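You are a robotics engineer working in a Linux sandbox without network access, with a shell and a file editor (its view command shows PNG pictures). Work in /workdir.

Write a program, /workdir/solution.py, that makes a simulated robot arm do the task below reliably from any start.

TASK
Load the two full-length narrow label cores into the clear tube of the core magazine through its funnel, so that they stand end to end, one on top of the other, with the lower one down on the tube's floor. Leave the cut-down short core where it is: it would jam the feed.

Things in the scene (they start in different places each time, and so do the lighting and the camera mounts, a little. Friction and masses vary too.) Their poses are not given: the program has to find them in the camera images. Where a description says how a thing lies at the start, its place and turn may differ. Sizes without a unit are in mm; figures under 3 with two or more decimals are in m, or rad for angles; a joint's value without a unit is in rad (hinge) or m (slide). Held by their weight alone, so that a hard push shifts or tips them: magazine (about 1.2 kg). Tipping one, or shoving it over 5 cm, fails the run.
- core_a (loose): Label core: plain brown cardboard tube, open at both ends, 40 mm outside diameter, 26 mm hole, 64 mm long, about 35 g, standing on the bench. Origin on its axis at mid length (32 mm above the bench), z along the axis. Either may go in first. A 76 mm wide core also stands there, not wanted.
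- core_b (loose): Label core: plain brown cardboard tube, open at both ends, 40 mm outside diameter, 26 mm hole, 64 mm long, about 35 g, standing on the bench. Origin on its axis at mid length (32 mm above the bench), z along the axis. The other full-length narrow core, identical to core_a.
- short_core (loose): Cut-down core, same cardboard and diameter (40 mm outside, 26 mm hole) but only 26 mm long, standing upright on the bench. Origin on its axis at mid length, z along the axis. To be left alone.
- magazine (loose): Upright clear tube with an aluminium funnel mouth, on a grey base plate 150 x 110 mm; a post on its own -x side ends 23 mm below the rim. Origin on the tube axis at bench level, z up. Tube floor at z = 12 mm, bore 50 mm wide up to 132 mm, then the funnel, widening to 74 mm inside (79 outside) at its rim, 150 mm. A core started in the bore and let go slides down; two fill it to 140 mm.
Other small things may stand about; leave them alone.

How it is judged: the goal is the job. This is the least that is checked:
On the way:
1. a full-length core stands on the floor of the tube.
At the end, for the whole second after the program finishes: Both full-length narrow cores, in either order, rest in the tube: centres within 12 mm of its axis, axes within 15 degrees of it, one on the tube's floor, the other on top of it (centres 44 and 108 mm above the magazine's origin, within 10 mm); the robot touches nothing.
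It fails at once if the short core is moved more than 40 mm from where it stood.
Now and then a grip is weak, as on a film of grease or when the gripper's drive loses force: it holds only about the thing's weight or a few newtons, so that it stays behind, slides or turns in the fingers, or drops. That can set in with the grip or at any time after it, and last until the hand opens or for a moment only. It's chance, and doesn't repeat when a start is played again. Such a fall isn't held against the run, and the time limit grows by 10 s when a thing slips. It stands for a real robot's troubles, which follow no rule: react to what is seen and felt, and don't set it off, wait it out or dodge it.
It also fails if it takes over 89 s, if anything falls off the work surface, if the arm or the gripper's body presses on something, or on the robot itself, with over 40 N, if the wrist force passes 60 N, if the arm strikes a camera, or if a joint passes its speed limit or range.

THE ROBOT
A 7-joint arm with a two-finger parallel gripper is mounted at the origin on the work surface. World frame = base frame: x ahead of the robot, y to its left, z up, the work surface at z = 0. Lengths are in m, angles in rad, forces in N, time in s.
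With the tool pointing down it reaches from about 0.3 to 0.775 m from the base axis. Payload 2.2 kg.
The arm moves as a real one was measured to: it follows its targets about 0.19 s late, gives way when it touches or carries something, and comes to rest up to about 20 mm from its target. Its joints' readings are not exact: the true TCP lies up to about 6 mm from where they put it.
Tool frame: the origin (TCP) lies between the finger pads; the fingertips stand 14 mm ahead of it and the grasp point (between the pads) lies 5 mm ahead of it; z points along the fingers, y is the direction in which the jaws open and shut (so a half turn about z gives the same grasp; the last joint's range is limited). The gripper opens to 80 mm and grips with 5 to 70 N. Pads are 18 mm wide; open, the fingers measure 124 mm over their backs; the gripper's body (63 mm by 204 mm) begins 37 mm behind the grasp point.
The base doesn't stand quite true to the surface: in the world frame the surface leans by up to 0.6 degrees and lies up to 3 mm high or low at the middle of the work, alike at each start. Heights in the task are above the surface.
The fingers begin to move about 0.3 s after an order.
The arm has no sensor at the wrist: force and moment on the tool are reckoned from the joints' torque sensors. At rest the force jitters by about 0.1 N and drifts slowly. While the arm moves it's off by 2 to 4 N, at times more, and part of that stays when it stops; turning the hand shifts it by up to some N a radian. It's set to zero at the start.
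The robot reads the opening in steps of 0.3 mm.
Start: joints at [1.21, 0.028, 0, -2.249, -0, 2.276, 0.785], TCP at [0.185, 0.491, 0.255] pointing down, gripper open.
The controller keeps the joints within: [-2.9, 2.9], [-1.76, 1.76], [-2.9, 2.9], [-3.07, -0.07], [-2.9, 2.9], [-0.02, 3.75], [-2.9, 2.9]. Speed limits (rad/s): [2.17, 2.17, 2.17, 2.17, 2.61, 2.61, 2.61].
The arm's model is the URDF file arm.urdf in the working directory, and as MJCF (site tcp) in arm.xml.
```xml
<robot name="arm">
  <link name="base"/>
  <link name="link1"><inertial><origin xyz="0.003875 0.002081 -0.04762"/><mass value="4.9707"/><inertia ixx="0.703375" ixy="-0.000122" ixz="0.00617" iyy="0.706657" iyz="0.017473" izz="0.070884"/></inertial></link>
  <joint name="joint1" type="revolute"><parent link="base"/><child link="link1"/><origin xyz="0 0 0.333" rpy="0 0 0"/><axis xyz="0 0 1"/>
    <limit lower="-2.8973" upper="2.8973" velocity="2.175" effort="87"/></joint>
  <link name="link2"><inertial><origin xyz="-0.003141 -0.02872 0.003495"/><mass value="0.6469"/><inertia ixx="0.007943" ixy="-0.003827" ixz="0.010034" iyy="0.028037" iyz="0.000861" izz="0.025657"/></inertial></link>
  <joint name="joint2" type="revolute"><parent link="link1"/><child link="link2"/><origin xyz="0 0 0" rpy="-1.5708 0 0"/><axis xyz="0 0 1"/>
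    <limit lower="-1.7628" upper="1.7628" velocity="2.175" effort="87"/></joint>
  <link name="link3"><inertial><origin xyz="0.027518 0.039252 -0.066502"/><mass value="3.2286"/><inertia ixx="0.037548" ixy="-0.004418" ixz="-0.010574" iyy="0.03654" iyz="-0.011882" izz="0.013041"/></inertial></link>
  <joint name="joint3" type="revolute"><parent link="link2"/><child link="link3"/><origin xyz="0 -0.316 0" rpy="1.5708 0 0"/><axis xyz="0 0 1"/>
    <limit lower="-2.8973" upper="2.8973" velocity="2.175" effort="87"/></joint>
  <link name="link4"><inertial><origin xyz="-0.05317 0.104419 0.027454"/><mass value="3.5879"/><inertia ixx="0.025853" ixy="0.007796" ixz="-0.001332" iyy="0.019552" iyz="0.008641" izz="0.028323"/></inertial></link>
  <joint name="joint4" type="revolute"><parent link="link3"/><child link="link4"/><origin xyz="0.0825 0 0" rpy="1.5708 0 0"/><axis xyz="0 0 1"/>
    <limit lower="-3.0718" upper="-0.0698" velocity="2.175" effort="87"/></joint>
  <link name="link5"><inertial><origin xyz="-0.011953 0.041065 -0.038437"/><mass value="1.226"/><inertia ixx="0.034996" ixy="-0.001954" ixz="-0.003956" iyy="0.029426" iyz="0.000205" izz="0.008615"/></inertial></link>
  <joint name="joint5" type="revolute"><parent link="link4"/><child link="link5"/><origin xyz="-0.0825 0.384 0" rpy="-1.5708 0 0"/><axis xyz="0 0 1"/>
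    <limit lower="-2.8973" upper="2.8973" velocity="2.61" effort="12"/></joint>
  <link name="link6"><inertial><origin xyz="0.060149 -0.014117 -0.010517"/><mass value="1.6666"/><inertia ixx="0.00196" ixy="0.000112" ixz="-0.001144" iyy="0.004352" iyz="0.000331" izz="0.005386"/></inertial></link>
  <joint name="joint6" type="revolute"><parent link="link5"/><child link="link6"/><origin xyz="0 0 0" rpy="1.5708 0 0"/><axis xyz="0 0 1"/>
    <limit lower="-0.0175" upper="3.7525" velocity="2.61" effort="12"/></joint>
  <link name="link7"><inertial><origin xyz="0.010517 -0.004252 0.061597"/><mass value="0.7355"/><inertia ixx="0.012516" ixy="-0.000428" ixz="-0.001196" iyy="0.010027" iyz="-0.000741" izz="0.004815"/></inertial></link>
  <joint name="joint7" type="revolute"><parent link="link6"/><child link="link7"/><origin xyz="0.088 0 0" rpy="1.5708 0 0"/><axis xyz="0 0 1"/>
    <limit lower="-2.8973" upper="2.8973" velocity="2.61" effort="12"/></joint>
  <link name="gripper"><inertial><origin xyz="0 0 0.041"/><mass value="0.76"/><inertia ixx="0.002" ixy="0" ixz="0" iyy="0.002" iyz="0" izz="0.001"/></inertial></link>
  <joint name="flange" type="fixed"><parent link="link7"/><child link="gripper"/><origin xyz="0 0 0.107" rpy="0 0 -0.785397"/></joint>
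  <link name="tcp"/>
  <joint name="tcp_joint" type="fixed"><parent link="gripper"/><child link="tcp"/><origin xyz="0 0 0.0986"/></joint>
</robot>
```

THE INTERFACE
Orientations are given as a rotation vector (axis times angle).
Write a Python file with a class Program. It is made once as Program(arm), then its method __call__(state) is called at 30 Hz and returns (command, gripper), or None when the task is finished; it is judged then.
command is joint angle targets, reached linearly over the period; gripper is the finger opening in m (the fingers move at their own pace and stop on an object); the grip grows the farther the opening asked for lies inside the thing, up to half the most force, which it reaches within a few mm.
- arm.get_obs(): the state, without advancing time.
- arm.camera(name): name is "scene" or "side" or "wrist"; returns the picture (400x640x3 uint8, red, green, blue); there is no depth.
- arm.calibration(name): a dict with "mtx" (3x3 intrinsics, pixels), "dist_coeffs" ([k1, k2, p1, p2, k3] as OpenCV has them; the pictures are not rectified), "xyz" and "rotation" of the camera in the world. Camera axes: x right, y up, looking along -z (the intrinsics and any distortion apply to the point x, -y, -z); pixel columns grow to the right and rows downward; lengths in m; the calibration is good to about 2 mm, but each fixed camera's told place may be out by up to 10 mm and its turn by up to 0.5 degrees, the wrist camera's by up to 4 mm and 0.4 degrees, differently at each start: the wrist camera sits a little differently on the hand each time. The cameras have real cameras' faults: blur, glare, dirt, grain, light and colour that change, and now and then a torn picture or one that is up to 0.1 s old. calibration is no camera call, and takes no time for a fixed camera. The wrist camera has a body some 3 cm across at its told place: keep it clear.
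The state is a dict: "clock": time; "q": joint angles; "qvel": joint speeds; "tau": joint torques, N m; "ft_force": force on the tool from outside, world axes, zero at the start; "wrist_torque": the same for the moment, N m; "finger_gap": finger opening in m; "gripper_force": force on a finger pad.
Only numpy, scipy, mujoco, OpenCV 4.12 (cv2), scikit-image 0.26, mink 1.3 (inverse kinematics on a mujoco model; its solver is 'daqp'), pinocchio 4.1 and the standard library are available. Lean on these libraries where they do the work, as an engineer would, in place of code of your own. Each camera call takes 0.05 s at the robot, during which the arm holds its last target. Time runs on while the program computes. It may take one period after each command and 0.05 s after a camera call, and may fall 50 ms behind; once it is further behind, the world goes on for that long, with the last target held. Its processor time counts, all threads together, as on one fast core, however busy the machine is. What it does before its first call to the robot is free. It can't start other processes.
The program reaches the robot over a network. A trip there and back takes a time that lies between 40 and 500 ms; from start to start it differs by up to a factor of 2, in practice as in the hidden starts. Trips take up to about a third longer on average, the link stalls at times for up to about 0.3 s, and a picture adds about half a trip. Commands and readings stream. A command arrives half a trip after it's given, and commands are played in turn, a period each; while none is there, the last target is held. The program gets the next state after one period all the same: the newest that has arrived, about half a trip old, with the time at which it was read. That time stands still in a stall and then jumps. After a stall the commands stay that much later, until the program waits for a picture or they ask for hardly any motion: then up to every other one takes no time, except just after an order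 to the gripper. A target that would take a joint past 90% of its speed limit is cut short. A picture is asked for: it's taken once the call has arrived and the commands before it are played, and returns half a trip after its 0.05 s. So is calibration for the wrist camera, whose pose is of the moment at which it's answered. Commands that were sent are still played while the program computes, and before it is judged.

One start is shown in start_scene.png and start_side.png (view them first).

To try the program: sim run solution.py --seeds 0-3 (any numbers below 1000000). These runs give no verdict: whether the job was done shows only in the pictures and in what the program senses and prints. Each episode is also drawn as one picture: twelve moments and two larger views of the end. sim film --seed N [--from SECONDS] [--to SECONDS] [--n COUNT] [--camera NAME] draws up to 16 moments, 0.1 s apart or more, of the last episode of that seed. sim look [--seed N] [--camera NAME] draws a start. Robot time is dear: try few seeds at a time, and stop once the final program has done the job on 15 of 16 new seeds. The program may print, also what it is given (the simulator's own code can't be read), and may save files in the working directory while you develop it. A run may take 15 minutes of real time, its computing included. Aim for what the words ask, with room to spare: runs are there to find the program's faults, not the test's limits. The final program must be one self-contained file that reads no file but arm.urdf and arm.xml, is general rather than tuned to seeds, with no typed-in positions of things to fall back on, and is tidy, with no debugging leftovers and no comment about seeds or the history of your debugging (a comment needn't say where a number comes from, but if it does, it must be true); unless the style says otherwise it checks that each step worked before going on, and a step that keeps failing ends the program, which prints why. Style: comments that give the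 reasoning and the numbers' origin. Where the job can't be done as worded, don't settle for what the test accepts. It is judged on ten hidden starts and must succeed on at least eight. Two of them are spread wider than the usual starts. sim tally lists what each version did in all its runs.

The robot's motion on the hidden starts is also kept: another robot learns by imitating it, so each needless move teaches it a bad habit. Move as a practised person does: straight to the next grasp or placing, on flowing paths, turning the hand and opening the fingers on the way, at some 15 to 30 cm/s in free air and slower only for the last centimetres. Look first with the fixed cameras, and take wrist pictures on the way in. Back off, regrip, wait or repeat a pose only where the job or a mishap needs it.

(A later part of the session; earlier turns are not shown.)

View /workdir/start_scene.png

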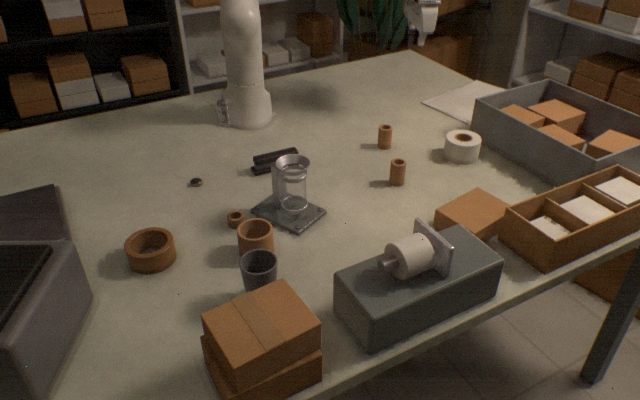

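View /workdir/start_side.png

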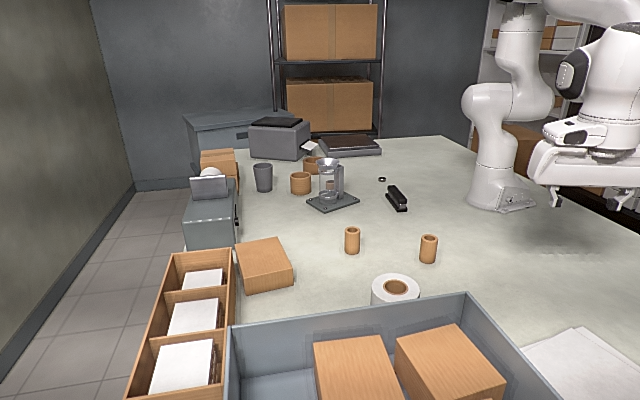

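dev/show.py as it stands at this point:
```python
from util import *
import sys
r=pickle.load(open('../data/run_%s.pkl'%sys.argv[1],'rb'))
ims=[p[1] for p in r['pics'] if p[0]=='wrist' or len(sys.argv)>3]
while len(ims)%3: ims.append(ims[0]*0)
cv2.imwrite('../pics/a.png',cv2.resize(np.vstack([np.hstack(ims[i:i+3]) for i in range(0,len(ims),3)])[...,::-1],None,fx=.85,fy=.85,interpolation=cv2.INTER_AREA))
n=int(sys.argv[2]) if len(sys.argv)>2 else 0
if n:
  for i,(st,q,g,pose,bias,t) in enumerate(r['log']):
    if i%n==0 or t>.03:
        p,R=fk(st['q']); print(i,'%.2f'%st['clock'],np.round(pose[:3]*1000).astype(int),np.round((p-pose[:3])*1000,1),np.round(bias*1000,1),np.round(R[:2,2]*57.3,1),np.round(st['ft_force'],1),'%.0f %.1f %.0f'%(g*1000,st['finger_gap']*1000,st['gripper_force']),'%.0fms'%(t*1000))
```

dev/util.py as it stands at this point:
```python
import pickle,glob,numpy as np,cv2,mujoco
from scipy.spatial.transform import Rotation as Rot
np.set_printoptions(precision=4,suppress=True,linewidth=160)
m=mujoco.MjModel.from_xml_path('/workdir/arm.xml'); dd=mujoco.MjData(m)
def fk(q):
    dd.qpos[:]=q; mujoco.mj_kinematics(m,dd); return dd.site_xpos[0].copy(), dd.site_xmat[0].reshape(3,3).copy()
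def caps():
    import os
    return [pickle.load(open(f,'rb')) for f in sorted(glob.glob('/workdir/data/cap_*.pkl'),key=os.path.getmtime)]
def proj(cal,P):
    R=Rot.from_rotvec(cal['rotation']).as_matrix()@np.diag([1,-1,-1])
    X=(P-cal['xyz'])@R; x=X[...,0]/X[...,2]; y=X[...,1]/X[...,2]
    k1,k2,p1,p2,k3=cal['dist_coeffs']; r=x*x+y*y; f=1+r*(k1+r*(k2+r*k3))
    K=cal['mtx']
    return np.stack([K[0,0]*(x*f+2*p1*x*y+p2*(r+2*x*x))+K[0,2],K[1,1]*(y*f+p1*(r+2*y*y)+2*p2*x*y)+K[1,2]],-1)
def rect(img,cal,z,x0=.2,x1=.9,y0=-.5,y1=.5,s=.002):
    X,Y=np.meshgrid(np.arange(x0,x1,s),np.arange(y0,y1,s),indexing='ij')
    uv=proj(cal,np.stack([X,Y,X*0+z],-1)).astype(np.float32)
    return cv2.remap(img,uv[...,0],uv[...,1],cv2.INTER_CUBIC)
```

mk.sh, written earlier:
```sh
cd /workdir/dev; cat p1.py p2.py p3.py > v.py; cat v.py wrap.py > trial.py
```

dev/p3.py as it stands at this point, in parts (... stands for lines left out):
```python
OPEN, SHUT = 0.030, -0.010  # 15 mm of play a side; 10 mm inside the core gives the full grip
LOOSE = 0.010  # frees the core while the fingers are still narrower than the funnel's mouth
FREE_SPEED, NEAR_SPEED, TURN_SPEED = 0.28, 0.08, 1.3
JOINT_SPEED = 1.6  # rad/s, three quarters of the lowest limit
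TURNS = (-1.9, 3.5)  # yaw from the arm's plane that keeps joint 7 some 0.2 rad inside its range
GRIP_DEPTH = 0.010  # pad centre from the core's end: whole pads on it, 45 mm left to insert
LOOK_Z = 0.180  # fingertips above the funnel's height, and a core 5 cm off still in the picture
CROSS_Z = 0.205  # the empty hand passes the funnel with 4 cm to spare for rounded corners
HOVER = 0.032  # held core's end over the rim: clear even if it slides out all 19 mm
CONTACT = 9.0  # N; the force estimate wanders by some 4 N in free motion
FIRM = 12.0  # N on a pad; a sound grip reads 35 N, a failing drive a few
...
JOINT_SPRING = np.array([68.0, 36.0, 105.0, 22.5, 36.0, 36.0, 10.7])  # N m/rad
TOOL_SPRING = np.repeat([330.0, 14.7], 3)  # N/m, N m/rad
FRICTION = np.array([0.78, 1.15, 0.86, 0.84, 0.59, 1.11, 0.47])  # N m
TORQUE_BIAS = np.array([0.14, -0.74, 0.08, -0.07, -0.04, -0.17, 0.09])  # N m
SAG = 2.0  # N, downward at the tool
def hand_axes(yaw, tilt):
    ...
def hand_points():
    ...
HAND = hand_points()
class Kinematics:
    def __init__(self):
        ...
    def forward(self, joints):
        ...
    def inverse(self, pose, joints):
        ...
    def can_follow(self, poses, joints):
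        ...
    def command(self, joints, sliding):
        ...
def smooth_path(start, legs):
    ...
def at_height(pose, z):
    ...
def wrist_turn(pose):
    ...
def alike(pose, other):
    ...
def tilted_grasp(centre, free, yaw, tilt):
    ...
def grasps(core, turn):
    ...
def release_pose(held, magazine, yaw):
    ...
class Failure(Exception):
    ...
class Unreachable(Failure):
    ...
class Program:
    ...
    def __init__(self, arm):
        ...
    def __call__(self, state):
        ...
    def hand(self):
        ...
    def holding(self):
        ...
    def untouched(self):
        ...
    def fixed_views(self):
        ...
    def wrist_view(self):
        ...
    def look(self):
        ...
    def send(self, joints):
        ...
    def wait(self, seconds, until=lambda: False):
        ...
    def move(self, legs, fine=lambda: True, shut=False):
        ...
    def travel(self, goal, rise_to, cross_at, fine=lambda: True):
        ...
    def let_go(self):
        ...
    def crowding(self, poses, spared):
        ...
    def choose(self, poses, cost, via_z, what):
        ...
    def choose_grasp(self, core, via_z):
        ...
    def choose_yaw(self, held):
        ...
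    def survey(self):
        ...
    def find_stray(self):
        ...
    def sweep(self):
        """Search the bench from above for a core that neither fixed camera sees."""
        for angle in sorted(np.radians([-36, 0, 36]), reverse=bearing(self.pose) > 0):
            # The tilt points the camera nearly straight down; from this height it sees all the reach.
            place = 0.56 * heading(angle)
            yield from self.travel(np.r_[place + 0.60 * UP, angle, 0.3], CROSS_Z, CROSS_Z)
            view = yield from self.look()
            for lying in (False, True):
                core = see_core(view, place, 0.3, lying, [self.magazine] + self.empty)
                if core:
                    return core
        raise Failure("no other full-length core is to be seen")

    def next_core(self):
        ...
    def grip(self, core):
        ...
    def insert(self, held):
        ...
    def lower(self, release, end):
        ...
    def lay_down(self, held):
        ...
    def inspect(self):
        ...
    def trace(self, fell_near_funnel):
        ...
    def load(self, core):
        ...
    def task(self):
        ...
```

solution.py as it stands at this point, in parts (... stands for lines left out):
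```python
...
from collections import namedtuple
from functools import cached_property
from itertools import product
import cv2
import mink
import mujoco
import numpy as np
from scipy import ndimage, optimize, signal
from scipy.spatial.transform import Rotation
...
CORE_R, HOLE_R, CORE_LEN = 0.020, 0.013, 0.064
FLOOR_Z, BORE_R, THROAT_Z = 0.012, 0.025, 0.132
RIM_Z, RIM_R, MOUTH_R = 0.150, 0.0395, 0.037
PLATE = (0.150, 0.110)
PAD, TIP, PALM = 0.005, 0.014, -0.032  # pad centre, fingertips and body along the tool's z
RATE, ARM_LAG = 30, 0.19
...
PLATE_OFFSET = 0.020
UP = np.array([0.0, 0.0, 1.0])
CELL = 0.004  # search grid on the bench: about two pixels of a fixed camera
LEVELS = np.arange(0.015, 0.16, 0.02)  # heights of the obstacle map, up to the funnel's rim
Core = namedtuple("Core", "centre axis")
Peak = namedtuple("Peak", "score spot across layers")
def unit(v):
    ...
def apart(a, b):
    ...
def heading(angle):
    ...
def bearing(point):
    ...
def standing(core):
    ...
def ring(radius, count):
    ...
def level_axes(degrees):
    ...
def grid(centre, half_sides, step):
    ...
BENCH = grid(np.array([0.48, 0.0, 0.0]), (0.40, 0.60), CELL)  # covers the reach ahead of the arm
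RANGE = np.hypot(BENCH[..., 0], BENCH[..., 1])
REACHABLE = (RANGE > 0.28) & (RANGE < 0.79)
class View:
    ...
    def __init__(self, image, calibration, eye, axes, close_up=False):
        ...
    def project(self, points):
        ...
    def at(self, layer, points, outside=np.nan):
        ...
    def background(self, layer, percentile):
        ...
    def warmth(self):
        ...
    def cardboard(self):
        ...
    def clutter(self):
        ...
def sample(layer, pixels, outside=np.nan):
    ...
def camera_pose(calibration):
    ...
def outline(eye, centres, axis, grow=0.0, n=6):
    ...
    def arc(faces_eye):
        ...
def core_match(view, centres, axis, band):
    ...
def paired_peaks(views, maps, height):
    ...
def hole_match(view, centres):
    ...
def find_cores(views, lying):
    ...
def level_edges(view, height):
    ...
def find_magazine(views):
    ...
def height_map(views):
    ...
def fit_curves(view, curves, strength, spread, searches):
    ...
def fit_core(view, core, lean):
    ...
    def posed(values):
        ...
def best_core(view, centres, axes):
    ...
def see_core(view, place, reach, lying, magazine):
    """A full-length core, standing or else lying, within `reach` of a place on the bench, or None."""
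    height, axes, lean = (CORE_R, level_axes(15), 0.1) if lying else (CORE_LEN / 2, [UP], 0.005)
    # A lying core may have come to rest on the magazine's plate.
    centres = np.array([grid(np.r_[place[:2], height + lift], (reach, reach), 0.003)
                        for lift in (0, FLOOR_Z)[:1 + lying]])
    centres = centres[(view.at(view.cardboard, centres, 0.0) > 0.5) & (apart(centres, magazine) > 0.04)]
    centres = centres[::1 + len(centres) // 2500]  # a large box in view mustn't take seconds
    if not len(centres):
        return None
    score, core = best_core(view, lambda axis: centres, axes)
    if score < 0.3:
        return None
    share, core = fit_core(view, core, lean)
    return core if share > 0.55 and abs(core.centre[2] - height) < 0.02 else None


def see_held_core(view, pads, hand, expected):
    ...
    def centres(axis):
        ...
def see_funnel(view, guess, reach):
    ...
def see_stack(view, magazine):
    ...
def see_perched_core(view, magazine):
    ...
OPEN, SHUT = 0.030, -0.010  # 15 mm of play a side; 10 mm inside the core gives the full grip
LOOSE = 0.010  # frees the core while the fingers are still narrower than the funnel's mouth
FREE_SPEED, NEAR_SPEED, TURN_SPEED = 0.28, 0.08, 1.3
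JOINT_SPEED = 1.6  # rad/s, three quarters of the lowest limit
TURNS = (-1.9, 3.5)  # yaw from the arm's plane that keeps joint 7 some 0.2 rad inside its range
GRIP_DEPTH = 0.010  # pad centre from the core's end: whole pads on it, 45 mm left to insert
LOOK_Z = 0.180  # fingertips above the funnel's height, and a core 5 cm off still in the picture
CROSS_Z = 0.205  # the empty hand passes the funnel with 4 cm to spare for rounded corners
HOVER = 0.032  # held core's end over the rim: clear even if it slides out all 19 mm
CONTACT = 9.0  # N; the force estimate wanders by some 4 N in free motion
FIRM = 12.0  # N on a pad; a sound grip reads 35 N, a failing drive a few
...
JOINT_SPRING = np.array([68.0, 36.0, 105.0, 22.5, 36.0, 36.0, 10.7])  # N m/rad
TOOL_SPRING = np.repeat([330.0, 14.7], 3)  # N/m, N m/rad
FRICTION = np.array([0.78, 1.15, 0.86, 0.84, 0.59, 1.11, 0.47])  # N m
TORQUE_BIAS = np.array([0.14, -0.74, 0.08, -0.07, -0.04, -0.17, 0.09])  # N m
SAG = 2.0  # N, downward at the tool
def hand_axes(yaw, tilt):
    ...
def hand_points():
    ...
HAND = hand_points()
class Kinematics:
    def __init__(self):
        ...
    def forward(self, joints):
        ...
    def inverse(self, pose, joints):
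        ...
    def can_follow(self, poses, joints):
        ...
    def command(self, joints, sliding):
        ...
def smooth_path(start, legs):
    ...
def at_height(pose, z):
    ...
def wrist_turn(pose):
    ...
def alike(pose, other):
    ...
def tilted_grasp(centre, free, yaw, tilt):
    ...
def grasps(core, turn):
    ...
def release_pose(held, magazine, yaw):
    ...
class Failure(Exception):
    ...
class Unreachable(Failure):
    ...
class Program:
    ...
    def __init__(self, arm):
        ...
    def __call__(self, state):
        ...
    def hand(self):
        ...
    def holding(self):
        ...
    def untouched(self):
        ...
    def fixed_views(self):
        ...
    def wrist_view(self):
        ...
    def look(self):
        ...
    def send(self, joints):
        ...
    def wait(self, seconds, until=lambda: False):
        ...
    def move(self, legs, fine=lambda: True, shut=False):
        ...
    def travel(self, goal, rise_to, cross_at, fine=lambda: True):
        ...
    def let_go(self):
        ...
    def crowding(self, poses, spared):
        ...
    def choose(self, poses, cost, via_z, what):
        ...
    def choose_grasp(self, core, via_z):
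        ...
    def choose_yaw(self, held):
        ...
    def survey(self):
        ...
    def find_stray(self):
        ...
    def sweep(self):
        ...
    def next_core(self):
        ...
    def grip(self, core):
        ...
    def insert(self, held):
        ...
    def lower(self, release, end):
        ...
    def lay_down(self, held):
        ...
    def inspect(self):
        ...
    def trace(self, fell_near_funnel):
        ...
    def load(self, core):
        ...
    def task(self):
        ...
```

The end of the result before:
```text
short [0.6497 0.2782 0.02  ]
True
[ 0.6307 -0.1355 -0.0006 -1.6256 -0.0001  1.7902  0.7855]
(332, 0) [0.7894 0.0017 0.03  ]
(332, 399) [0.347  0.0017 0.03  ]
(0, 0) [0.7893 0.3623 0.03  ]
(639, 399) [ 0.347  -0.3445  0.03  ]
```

```bash
cd /workdir/dev; sed -i 's/# The tilt points the camera nearly straight down; from this height it sees all the reach./# The tilt points the camera nearly straight down: it sees from 0.35 to 0.79 m out./' p3.py; sh mk.sh; (cat trial.py; cat <<'E'
    def survey(s):
        _Base.survey(s); s.queue = s.queue[:1] + [Core(np.array([.655, .28, .032]), UP)]
    def find_stray(s): return None
E
) > sweep.py; cd ..; sim run dev/sweep.py --seeds 2 2>&1 | cut -c1-360 | tail -80; cd dev; python show.py 844229
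```

View /workdir/pics/a.png

```text
seed 2: ran (31.77 s, 0.67 s of it while the program computed)
  peaks (forces smoothed over 0.04 s; joint_speed as a share of its limit): {'wrist_N': 1.88, 'joint_speed': 0.35}
  printed:
    find_magazine [(1.64, [0.58, 0.042, 0.075]), (0.88, [0.575, -0.13, 0.075]), (0.88, [0.492, -0.184, 0.075])]
    find_cores [(0.82, [0.536, -0.232, 0.032]), (0.77, [0.654, -0.251, 0.032]), (0.24, [0.542, -0.41, 0.032])]
    t=0.0 choose [ 0.536 -0.232  0.059 -0.408  0.   ]
       best 0.96   fit_core 1.00 [ 0.53  -0.241  0.032] [0.   0.01 1.  ]
    t=5.0 choose [ 0.53  -0.24   0.059 -0.426  0.   ]
    t=6.8 choose [ 0.58   0.043  0.174 -0.327 -0.003]
       best 0.54   fit_core 1.00 [0.575 0.045 0.215] [-0.01 -0.01 -1.  ]
       rim share 0.93   see_funnel [ 0.5723  0.0325 -0.001 ]
    t=10.9 lowered True [-1.6  0.1  7.6]
       see_stack 1
    t=11.7 choose [0.655 0.28  0.059 0.02  0.   ]
       best 0.27   best 0.10   best 0.24   best 0.11   best 0.22   best 0.11   best 0.25   best 0.09   best 0.30   best 0.16   best 0.97   fit_core 1.00 [ 0.642 -0.282  0.031] [-0.  0.  1.]
    t=19.8 choose [ 0.642 -0.282  0.058 -0.414  0.   ]
       best 0.95   fit_core 1.00 [ 0.642 -0.269  0.032] [0.   0.01 1.  ]
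    t=22.7 choose [ 0.642 -0.269  0.059 -0.397  0.   ]
    t=24.6 choose [ 0.571  0.033  0.173  0.057 -0.002]
       best 0.51   fit_core 1.00 [0.572 0.035 0.217] [-0.01 -0.01 -1.  ]
       rim share 0.97   see_funnel [ 0.572   0.0305 -0.0031]
    t=28.5 lowered True [-1.5  1.2  8.6]
       rim share 1.00   see_funnel [ 0.5707  0.0316 -0.0033]
       see_stack 2
    key 844229
seed 2 drawn, picture: /workdir/pics/film_73_2.png
1 run
```

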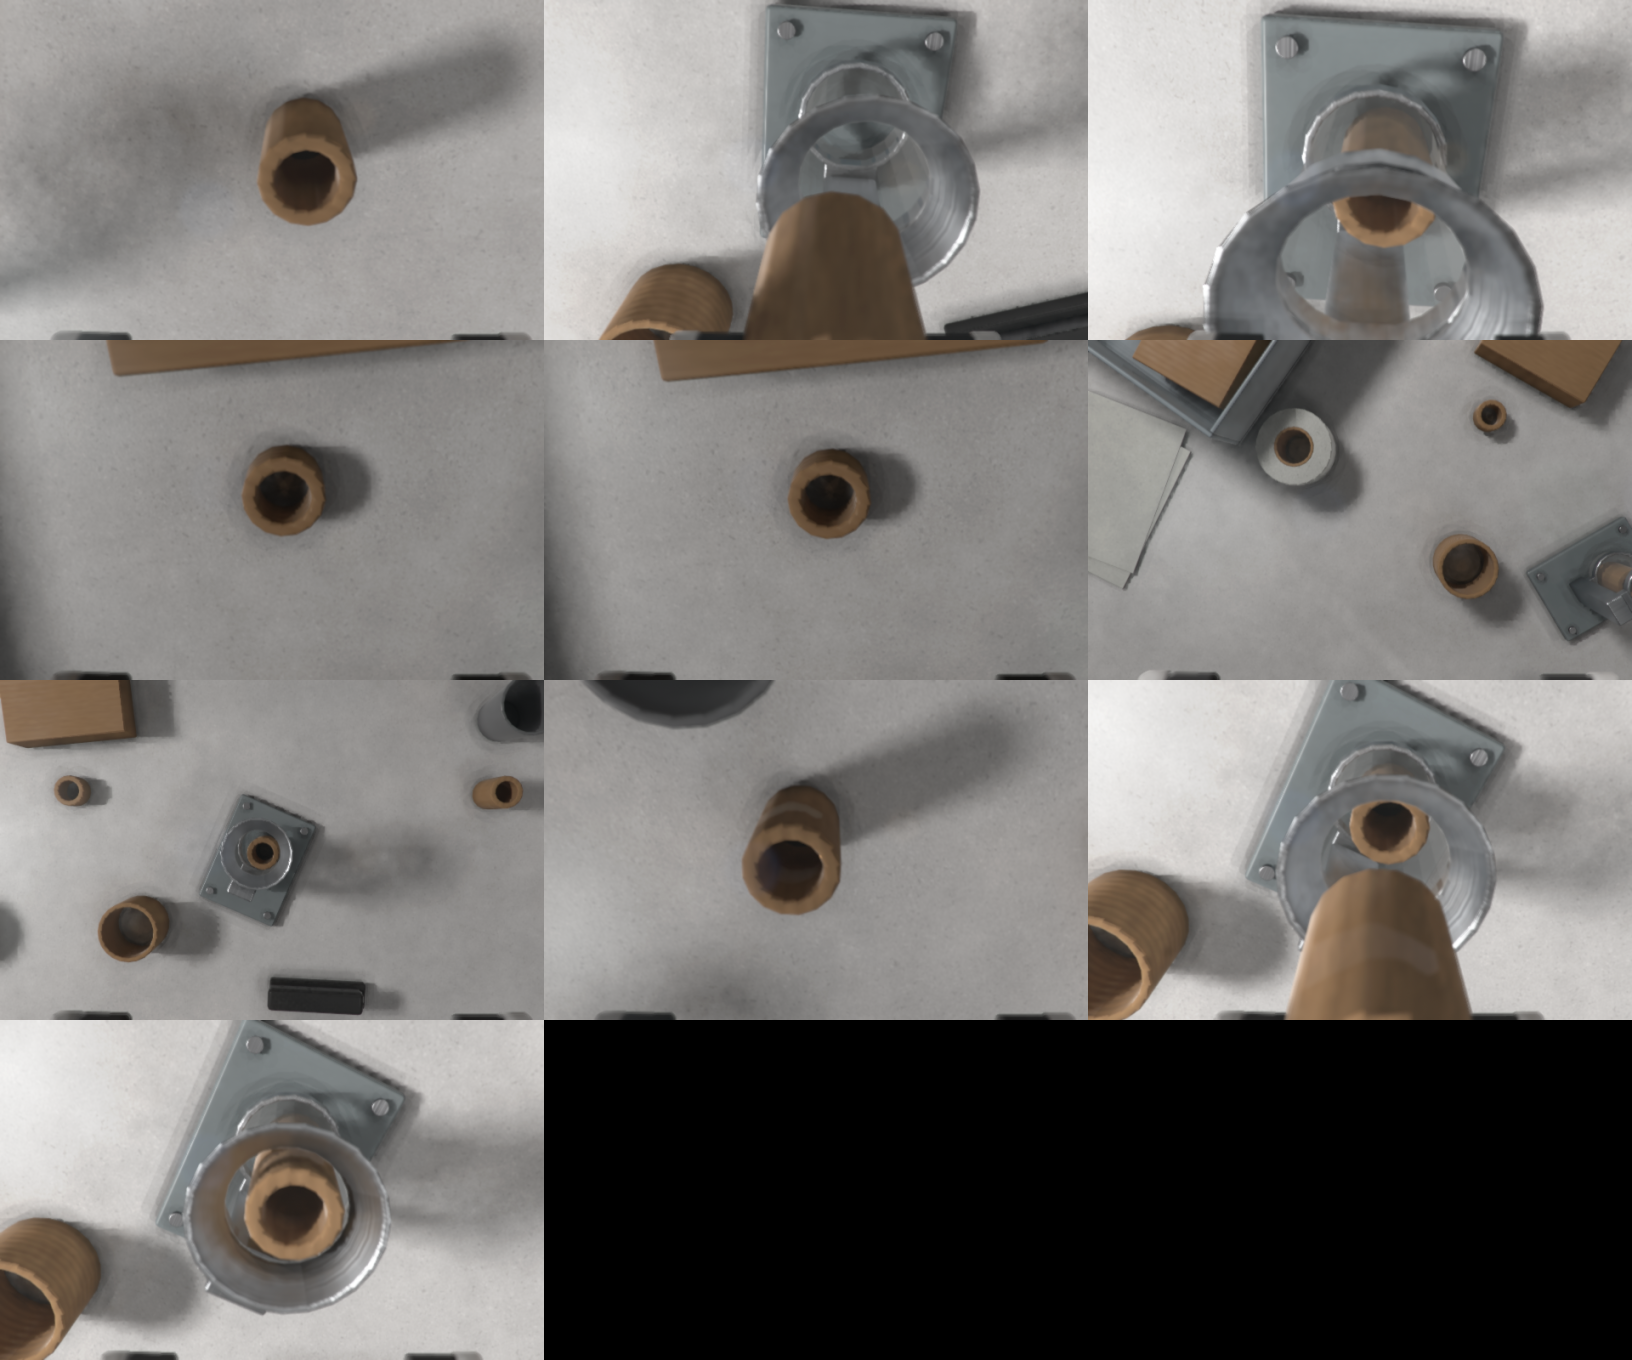

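```bash
cd /workdir/dev; cat > t17.py <<'E'
from util import *
import v as vv; from v import *
import glob
out=[]
for f in sorted(glob.glob('../data/run_*.pkl')):
    r=pickle.load(open(f,'rb'))
    if 'mount' not in r: continue
    for k,p in enumerate(r['pics']):
        if p[0]!='wrist': continue
        t,R=fk(p[2]['q'])
        if not(.165<t[2]<.2 and p[2]['finger_gap']>.06 and R[2,2]<-.95): continue
        v=View(p[1],r['cal']['wrist'],t+R@r['mount'][0],R@r['mount'][1],True)
        for lying in (False,True):
            h,axes,lean=(CORE_R,level_axes(15),.1) if lying else (.032,[UP],.005)
            c=grid(np.r_[t[:2],h],(.05,.05),.003); s,core=best_core(v,lambda a:c,axes)
            if s>.2:
                sh,co=fit_core(v,core,lean); out.append((round(float(s),2),round(float(sh),2),lying,round(co.centre[2],3),f[-10:],k))
for o in sorted(out): 
    if o[0]<.95: print(*o)
print(len(out))
E
python t17.py
```

```text
0.2 0.22 True 0.032 581673.pkl 6
0.2 0.27 True 0.021 417631.pkl 2
0.2 0.3 True 0.022 123531.pkl 2
0.2 0.31 True 0.023 581673.pkl 2
0.2 0.34 True 0.021 595948.pkl 2
0.2 0.38 True 0.019 391648.pkl 5
0.21 0.22 True 0.032 223854.pkl 7
0.21 0.25 True 0.022 591423.pkl 11
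0.21 0.33 True 0.021 417631.pkl 9
0.21 0.33 True 0.021 814076.pkl 2
0.21 0.33 True 0.034 844229.pkl 2
0.21 0.34 True 0.021 224957.pkl 6
0.21 0.34 True 0.022 224957.pkl 5
0.21 0.59 False 0.031 844229.pkl 6
0.22 0.17 True 0.032 656844.pkl 6
0.22 0.2 True 0.026 814076.pkl 3
0.22 0.22 True 0.035 224957.pkl 2
0.22 0.27 True 0.039 937048.pkl 2
0.22 0.28 True 0.028 609726.pkl 5
0.22 0.31 True 0.021 863287.pkl 5
0.22 0.33 True 0.022 469634.pkl 2
0.22 0.34 True 0.024 814076.pkl 6
0.22 0.42 True 0.051 104340.pkl 2
0.23 0.19 True 0.037 620097.pkl 9
0.23 0.2 True 0.032 104340.pkl 5
0.23 0.22 True 0.024 502347.pkl 2
0.23 0.34 True 0.021 863287.pkl 2
0.24 0.19 True 0.034 591423.pkl 2
0.24 0.2 True 0.037 447648.pkl 2
0.24 0.25 True 0.021 620097.pkl 2
0.24 0.28 True 0.029 301897.pkl 2
0.24 0.31 True 0.022 937048.pkl 5
0.24 0.33 True 0.02 407108.pkl 2
0.24 0.34 True 0.021 656844.pkl 2
0.24 0.36 True 0.021 502347.pkl 5
0.24 0.38 True 0.022 527147.pkl 2
0.25 0.59 False 0.031 844229.pkl 5
0.26 0.17 True 0.036 223854.pkl 2
0.35 0.41 False 0.038 104340.pkl 4
0.45 0.47 False 0.032 093214.pkl 8
0.46 0.48 False 0.034 123531.pkl 8
0.47 0.47 False 0.032 417631.pkl 5
0.47 1.0 False 0.033 301897.pkl 7
0.48 0.47 False 0.033 620097.pkl 5
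0.49 1.0 False 0.033 301897.pkl 10
0.53 0.42 False 0.023 123531.pkl 9
0.54 1.0 False 0.033 609726.pkl 5
0.57 1.0 False 0.031 093214.pkl 2
0.58 0.41 False 0.029 595948.pkl 8
0.6 0.34 False 0.031 595948.pkl 7
0.62 1.0 False 0.029 123531.pkl 2
0.63 0.36 False 0.032 502347.pkl 8
0.65 0.8 True 0.022 595948.pkl 7
0.66 1.0 False 0.032 595948.pkl 2
0.68 1.0 False 0.03 123531.pkl 5
0.68 1.0 False 0.031 391648.pkl 2
0.69 1.0 False 0.031 093214.pkl 5
0.7 0.98 False 0.028 104340.pkl 2
0.73 1.0 False 0.03 957010.pkl 2
0.75 1.0 False 0.031 844229.pkl 2
0.75 1.0 False 0.032 595948.pkl 12
0.81 1.0 False 0.031 609726.pkl 2
0.87 1.0 False 0.028 301897.pkl 2
0.87 1.0 False 0.032 162412.pkl 2
0.89 1.0 False 0.03 527147.pkl 2
0.9 1.0 False 0.032 620097.pkl 2
0.9 1.0 False 0.034 391648.pkl 5
0.93 1.0 False 0.032 844229.pkl 9
0.93 1.0 False 0.034 162412.pkl 5
109
```

```bash
cd /workdir/dev; python - <<'E'
def sub(f,a,b):
    s=open(f).read(); assert a in s,a; open(f,'w').write(s.replace(a,b))
sub('p2.py','''    return core if share > 0.55 and abs(core.centre[2] - height) < 0.02 else None''',
'''    # A real core shows 0.8 of its outline or more; the short core passes for only 0.6 of it.
    return core if share > 0.7 and abs(core.centre[2] - height) < 0.02 else None''')
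sub('p2.py','''    if score < 0.3:
''','''    if score < 0.25:
''')
E
sh mk.sh; cp v.py ../solution.py; cd ..; sed -n 1,40p solution.py; sim run solution.py --seeds 200-207
```

```text
"""Load the two full-length label cores into the core magazine.

The fixed cameras give every place to a centimetre or two. One wrist picture above a core
fixes the grasp; one above the funnel shows the held core and the rim together, so that the
errors of the camera's mount and of the joint readings cancel. Lengths are in m.
"""
from collections import namedtuple
from functools import cached_property
from itertools import product

import cv2
import mink
import mujoco
import numpy as np
from scipy import ndimage, optimize, signal
from scipy.spatial.transform import Rotation

cv2.setNumThreads(1)  # all threads' time is charged, so more of them gain nothing

# Sizes from the task's description.
CORE_R, HOLE_R, CORE_LEN = 0.020, 0.013, 0.064
FLOOR_Z, BORE_R, THROAT_Z = 0.012, 0.025, 0.132
RIM_Z, RIM_R, MOUTH_R = 0.150, 0.0395, 0.037
PLATE = (0.150, 0.110)
PAD, TIP, PALM = 0.005, 0.014, -0.032  # pad centre, fingertips and body along the tool's z
RATE, ARM_LAG = 30, 0.19
# Measured in the pictures: the plate's centre lies this far from the tube, on the post's side.
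PLATE_OFFSET = 0.020

UP = np.array([0.0, 0.0, 1.0])
CELL = 0.004  # search grid on the bench: about two pixels of a fixed camera
LEVELS = np.arange(0.015, 0.16, 0.02)  # heights of the obstacle map, up to the funnel's rim

Core = namedtuple("Core", "centre axis")
Peak = namedtuple("Peak", "score spot across layers")


def unit(v):
    return v / np.maximum(np.linalg.norm(v, axis=-1, keepdims=True), 1e-9)

seed 200: ran (23.4 s, 0.42 s of it while the program computed)
  peaks (forces smoothed over 0.04 s; joint_speed as a share of its limit): {'wrist_N': 1.91, 'joint_speed': 0.34}
seed 201: ran (21.87 s, 0.43 s of it while the program computed)
  peaks (forces smoothed over 0.04 s; joint_speed as a share of its limit): {'wrist_N': 1.89, 'joint_speed': 0.55}
seed 202: ran (22.26 s, 0.38 s of it while the program computed)
  peaks (forces smoothed over 0.04 s; joint_speed as a share of its limit): {'wrist_N': 1.96, 'joint_speed': 0.33}
seed 203: ran (24.57 s, 0.39 s of it while the program computed)
  peaks (forces smoothed over 0.04 s; joint_speed as a share of its limit): {'wrist_N': 1.9, 'joint_speed': 0.38}
seed 204: ran (22.11 s, 0.35 s of it while the program computed)
  peaks (forces smoothed over 0.04 s; joint_speed as a share of its limit): {'wrist_N': 1.85, 'joint_speed': 0.38}
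seed 205: ran (22.86 s, 0.45 s of it while the program computed)
  peaks (forces smoothed over 0.04 s; joint_speed as a share of its limit): {'wrist_N': 1.9, 'joint_speed': 0.25}
seed 206: ran (22.86 s, 0.39 s of it while the program computed)
  peaks (forces smoothed over 0.04 s; joint_speed as a share of its limit): {'wrist_N': 1.69, 'joint_speed': 0.36}
seed 207: ran (22.05 s, 0.36 s of it while the program computed)
  peaks (forces smoothed over 0.04 s; joint_speed as a share of its limit): {'wrist_N': 2.13, 'joint_speed': 0.29}
seed 200 drawn, picture: /workdir/pics/film_81_200.png
seed 201 drawn, picture: /workdir/pics/film_81_201.png
seed 202 drawn, picture: /workdir/pics/film_81_202.png
seed 203 drawn, picture: /workdir/pics/film_81_203.png
seed 204 drawn, picture: /workdir/pics/film_81_204.png
seed 205 drawn, picture: /workdir/pics/film_81_205.png
seed 206 drawn, picture: /workdir/pics/film_81_206.png
seed 207 drawn, picture: /workdir/pics/film_81_207.png
8 run
```

```bash
cd /workdir; cat > dev/sheet.py <<'E'
import cv2,sys,numpy as np
T=[]
for f in sys.argv[1:]:
    a=cv2.imread(f); t=np.hstack([a[0:225,0:300],a[450:675,900:1200],cv2.resize(a[675:,100:550],(225,225),interpolation=cv2.INTER_AREA),a[815:1040,790:1040]]).copy()
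    cv2.putText(t,f[-7:-4],(5,215),0,.8,(0,255,255),2); T.append(t)
cv2.imwrite('pics/a.png',np.vstack(T))
E
python dev/sheet.py pics/film_81_20?.png
```

View /workdir/pics/a.png

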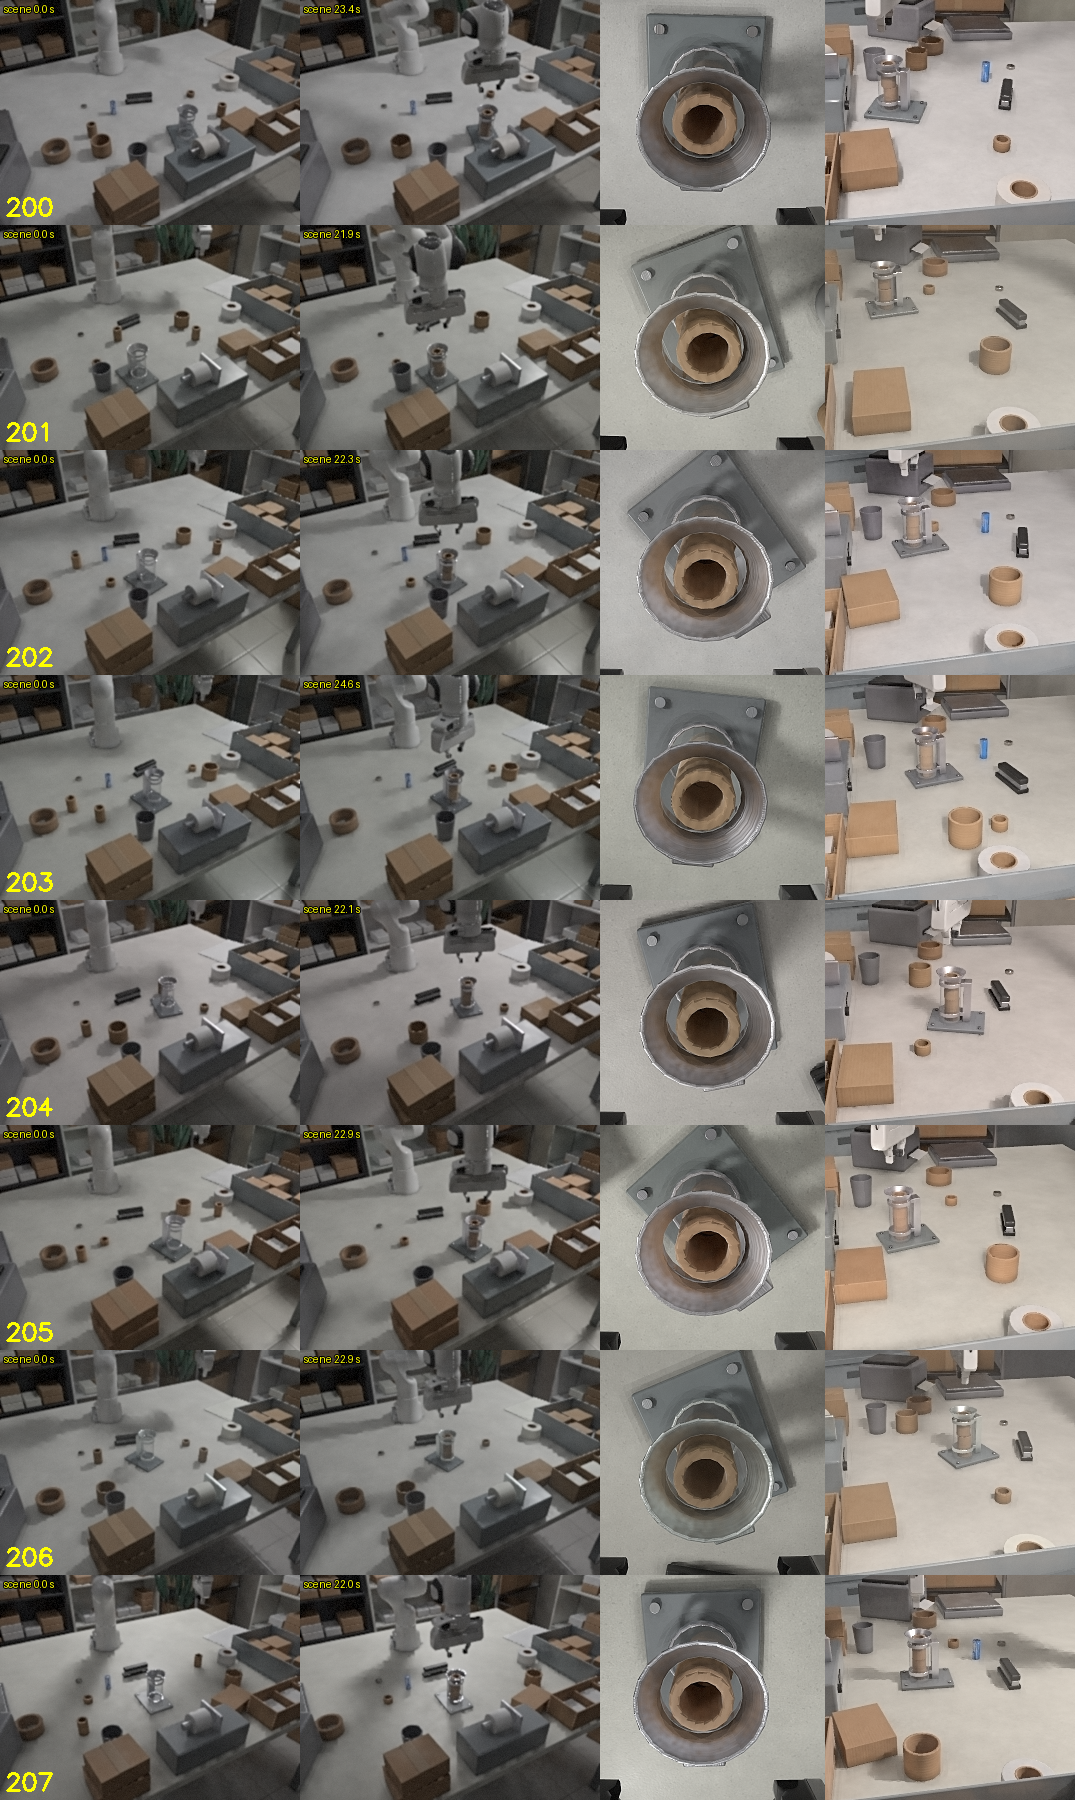

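```bash
cd /workdir; sim run solution.py --seeds 208-215 | tee /tmp/o.txt; python dev/sheet.py $(grep -o '/workdir/pics/film.*png' /tmp/o.txt)
```

View /workdir/pics/a.png

```text
seed 208: ran (21.36 s, 0.37 s of it while the program computed)
  peaks (forces smoothed over 0.04 s; joint_speed as a share of its limit): {'wrist_N': 1.95, 'joint_speed': 0.36}
seed 209: ran (22.8 s, 0.35 s of it while the program computed)
  peaks (forces smoothed over 0.04 s; joint_speed as a share of its limit): {'wrist_N': 1.92, 'joint_speed': 0.39}
seed 210: ran (20.66 s, 0.33 s of it while the program computed)
  peaks (forces smoothed over 0.04 s; joint_speed as a share of its limit): {'wrist_N': 1.88, 'joint_speed': 0.34}
seed 211: ran (27.11 s, 0.44 s of it while the program computed)
  peaks (forces smoothed over 0.04 s; joint_speed as a share of its limit): {'wrist_N': 2.15, 'joint_speed': 0.36}
  printed:
    The core slipped from the fingers; looking for it.
seed 212: ran (22.67 s, 0.37 s of it while the program computed)
  peaks (forces smoothed over 0.04 s; joint_speed as a share of its limit): {'wrist_N': 1.88, 'joint_speed': 0.37}
seed 213: ran (22.08 s, 0.33 s of it while the program computed)
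  peaks (forces smoothed over 0.04 s; joint_speed as a share of its limit): {'wrist_N': 2.07, 'joint_speed': 0.39}
seed 214: ran (22.74 s, 0.48 s of it while the program computed)
  peaks (forces smoothed over 0.04 s; joint_speed as a share of its limit): {'wrist_N': 1.7, 'joint_speed': 0.54}
seed 215: ran (22.24 s, 0.43 s of it while the program computed)
  peaks (forces smoothed over 0.04 s; joint_speed as a share of its limit): {'wrist_N': 1.81, 'joint_speed': 0.34}
seed 208 drawn, picture: /workdir/pics/film_89_208.png
seed 209 drawn, picture: /workdir/pics/film_89_209.png
seed 210 drawn, picture: /workdir/pics/film_89_210.png
seed 211 drawn, picture: /workdir/pics/film_89_211.png
seed 212 drawn, picture: /workdir/pics/film_89_212.png
seed 213 drawn, picture: /workdir/pics/film_89_213.png
seed 214 drawn, picture: /workdir/pics/film_89_214.png
seed 215 drawn, picture: /workdir/pics/film_89_215.png
8 run
```

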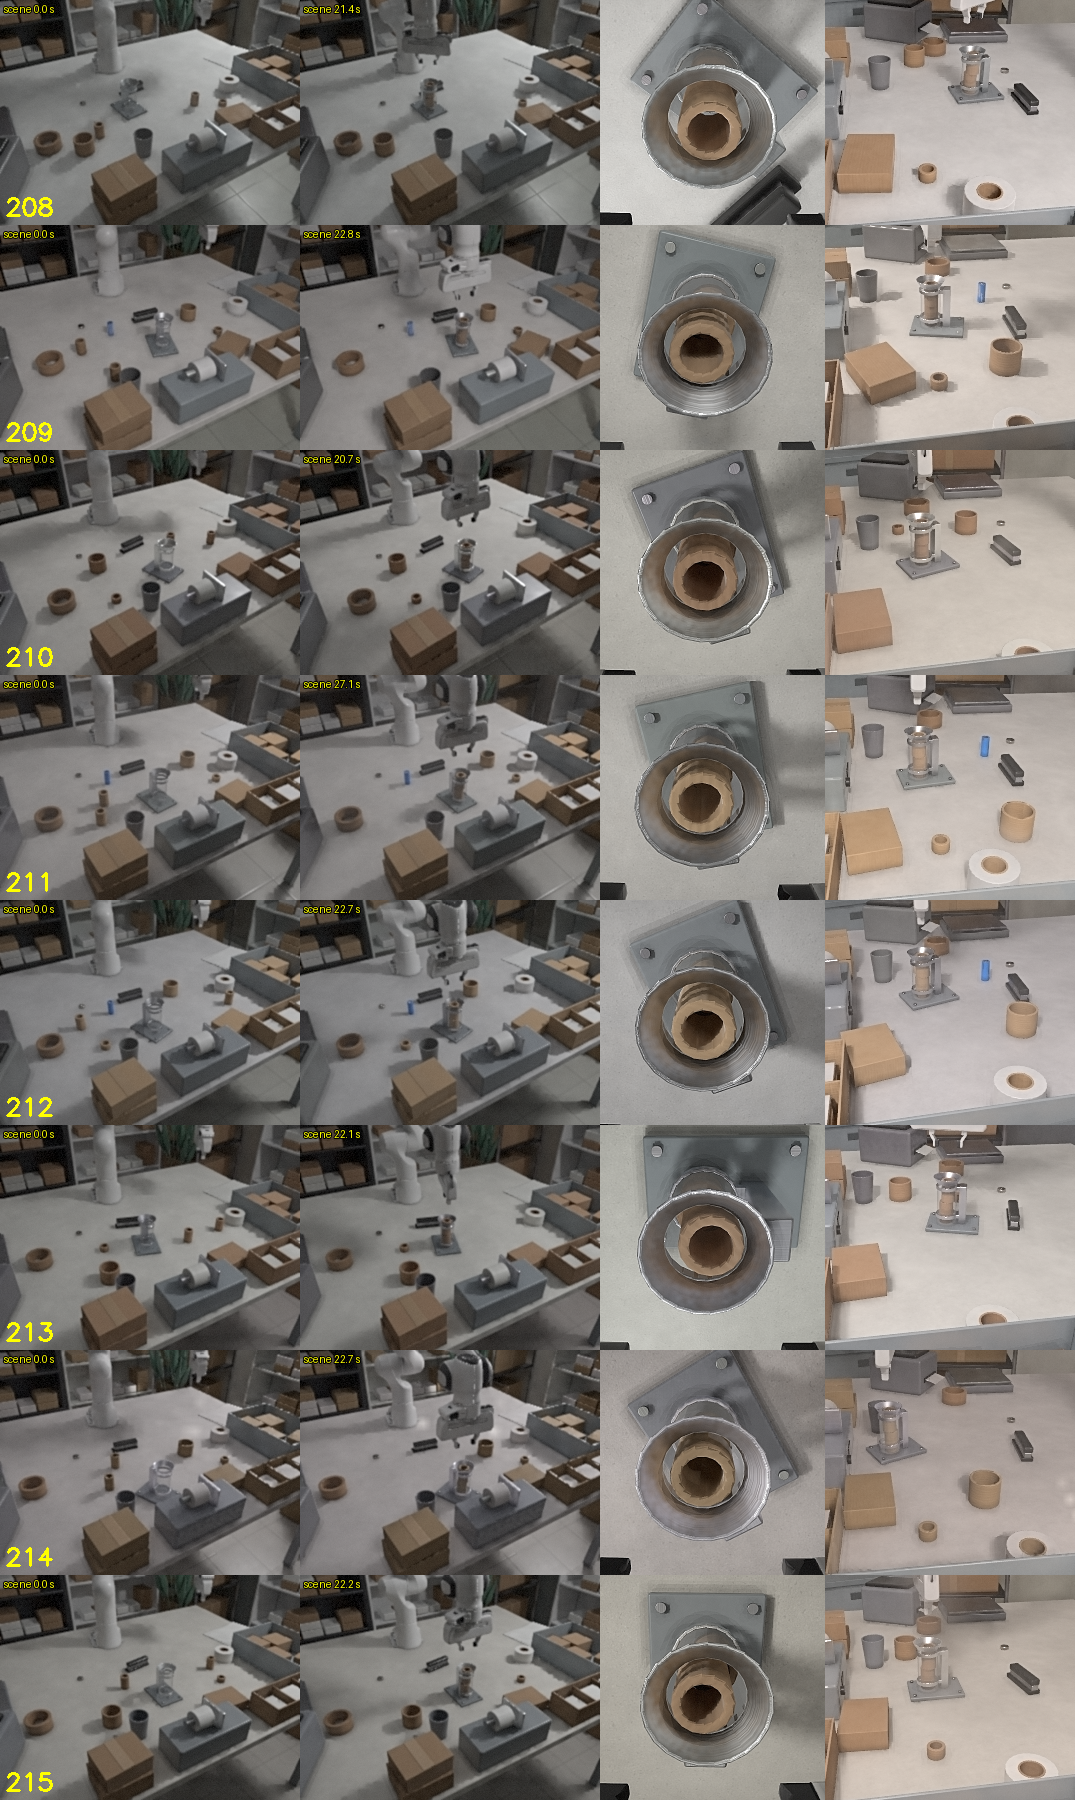

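View /workdir/pics/film_89_211.png

```bash
cd /workdir; sim tally | cut -c1-230; cmp solution.py dev/v.py && echo same; grep -n -E "open\(|pickle|from_xml" solution.py
```

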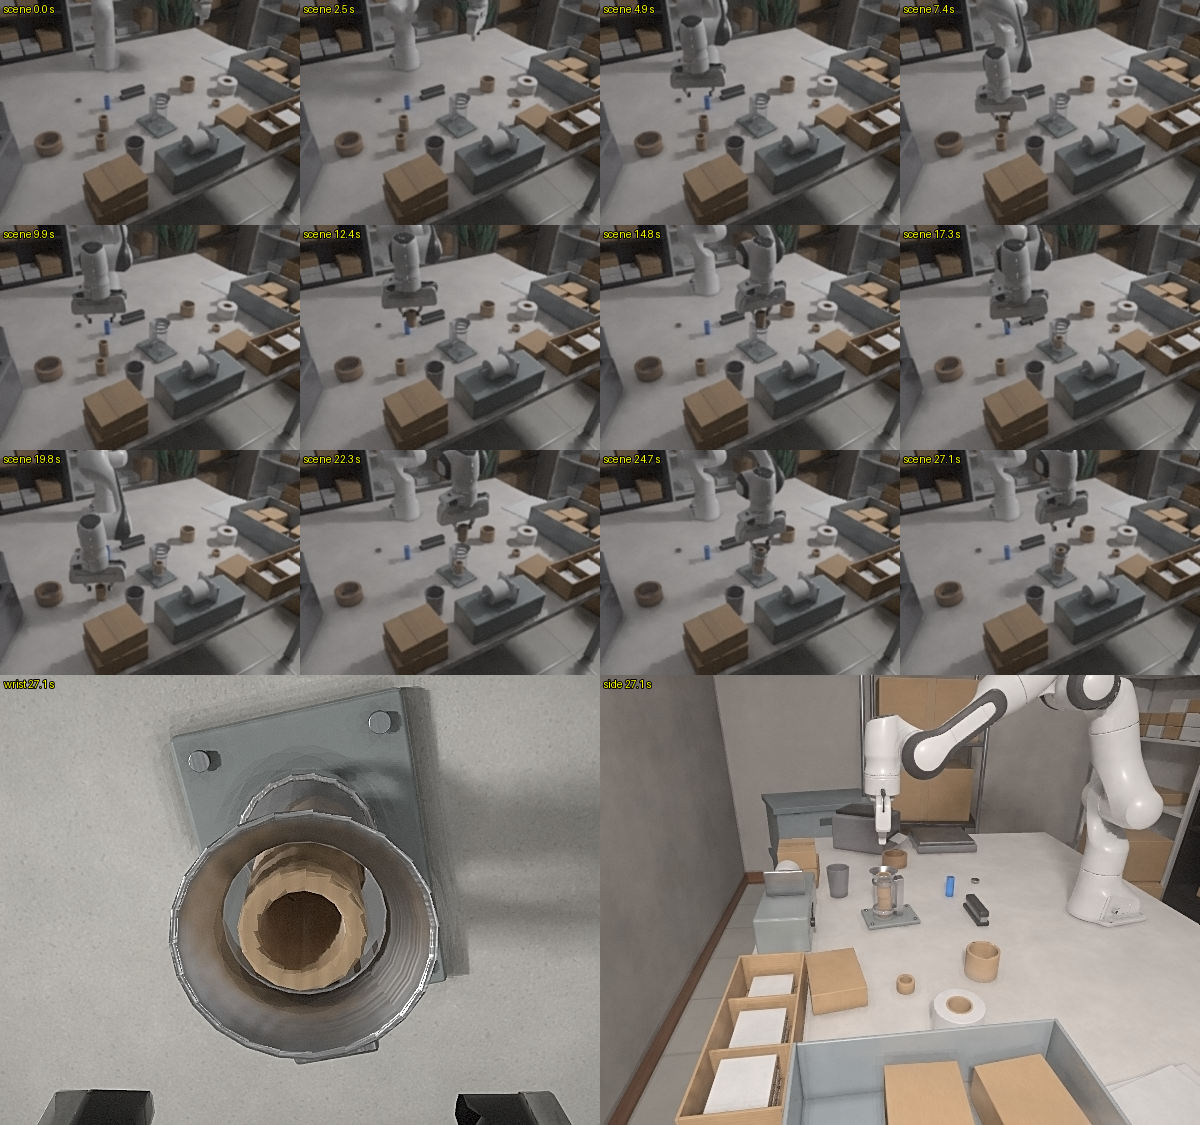

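```text
versions 1-16: 53 runs
version 17, dev/drop_over.py: 2 runs, on seeds 23-24; peak wrist force 27 N, highest fall 73 mm
version 18, dev/drop.py: 1 runs, on seeds 23; peak wrist force 2 N, highest fall 48 mm
version 19, dev/drop.py: 2 runs, on seeds 23-24; peak wrist force 2 N, highest fall 55 mm
version 20, dev/drop.py: 2 runs, on seeds 23-24; peak wrist force 2 N, highest fall 64 mm
version 21, dev/drop.py: 2 runs, on seeds 23-24; peak wrist force 3 N, highest fall 96 mm
version 22, dev/perch.py: 2 runs, on seeds 23-24; peak wrist force 2 N, highest fall 77 mm
version 23, dev/perch.py: 1 runs, on seeds 24; peak wrist force 23 N, highest fall 69 mm
version 24, dev/perch.py: 1 runs, on seeds 24; peak wrist force 4 N, highest fall 79 mm
version 25, solution.py: 4 runs, on seeds 100-103; peak wrist force 2 N, highest fall 81 mm
version 26, dev/sweep.py: 2 runs, on seeds 2,7; peak wrist force 2 N, highest fall 78 mm
version 27, dev/sweep.py: 1 runs, on seeds 2; peak wrist force 2 N, highest fall 71 mm
version 28, solution.py as it stands: 16 runs, on seeds 200-215; peak wrist force 2 N, highest fall 81 mm
same
498:        model = mujoco.MjModel.from_xml_path("arm.xml")
```

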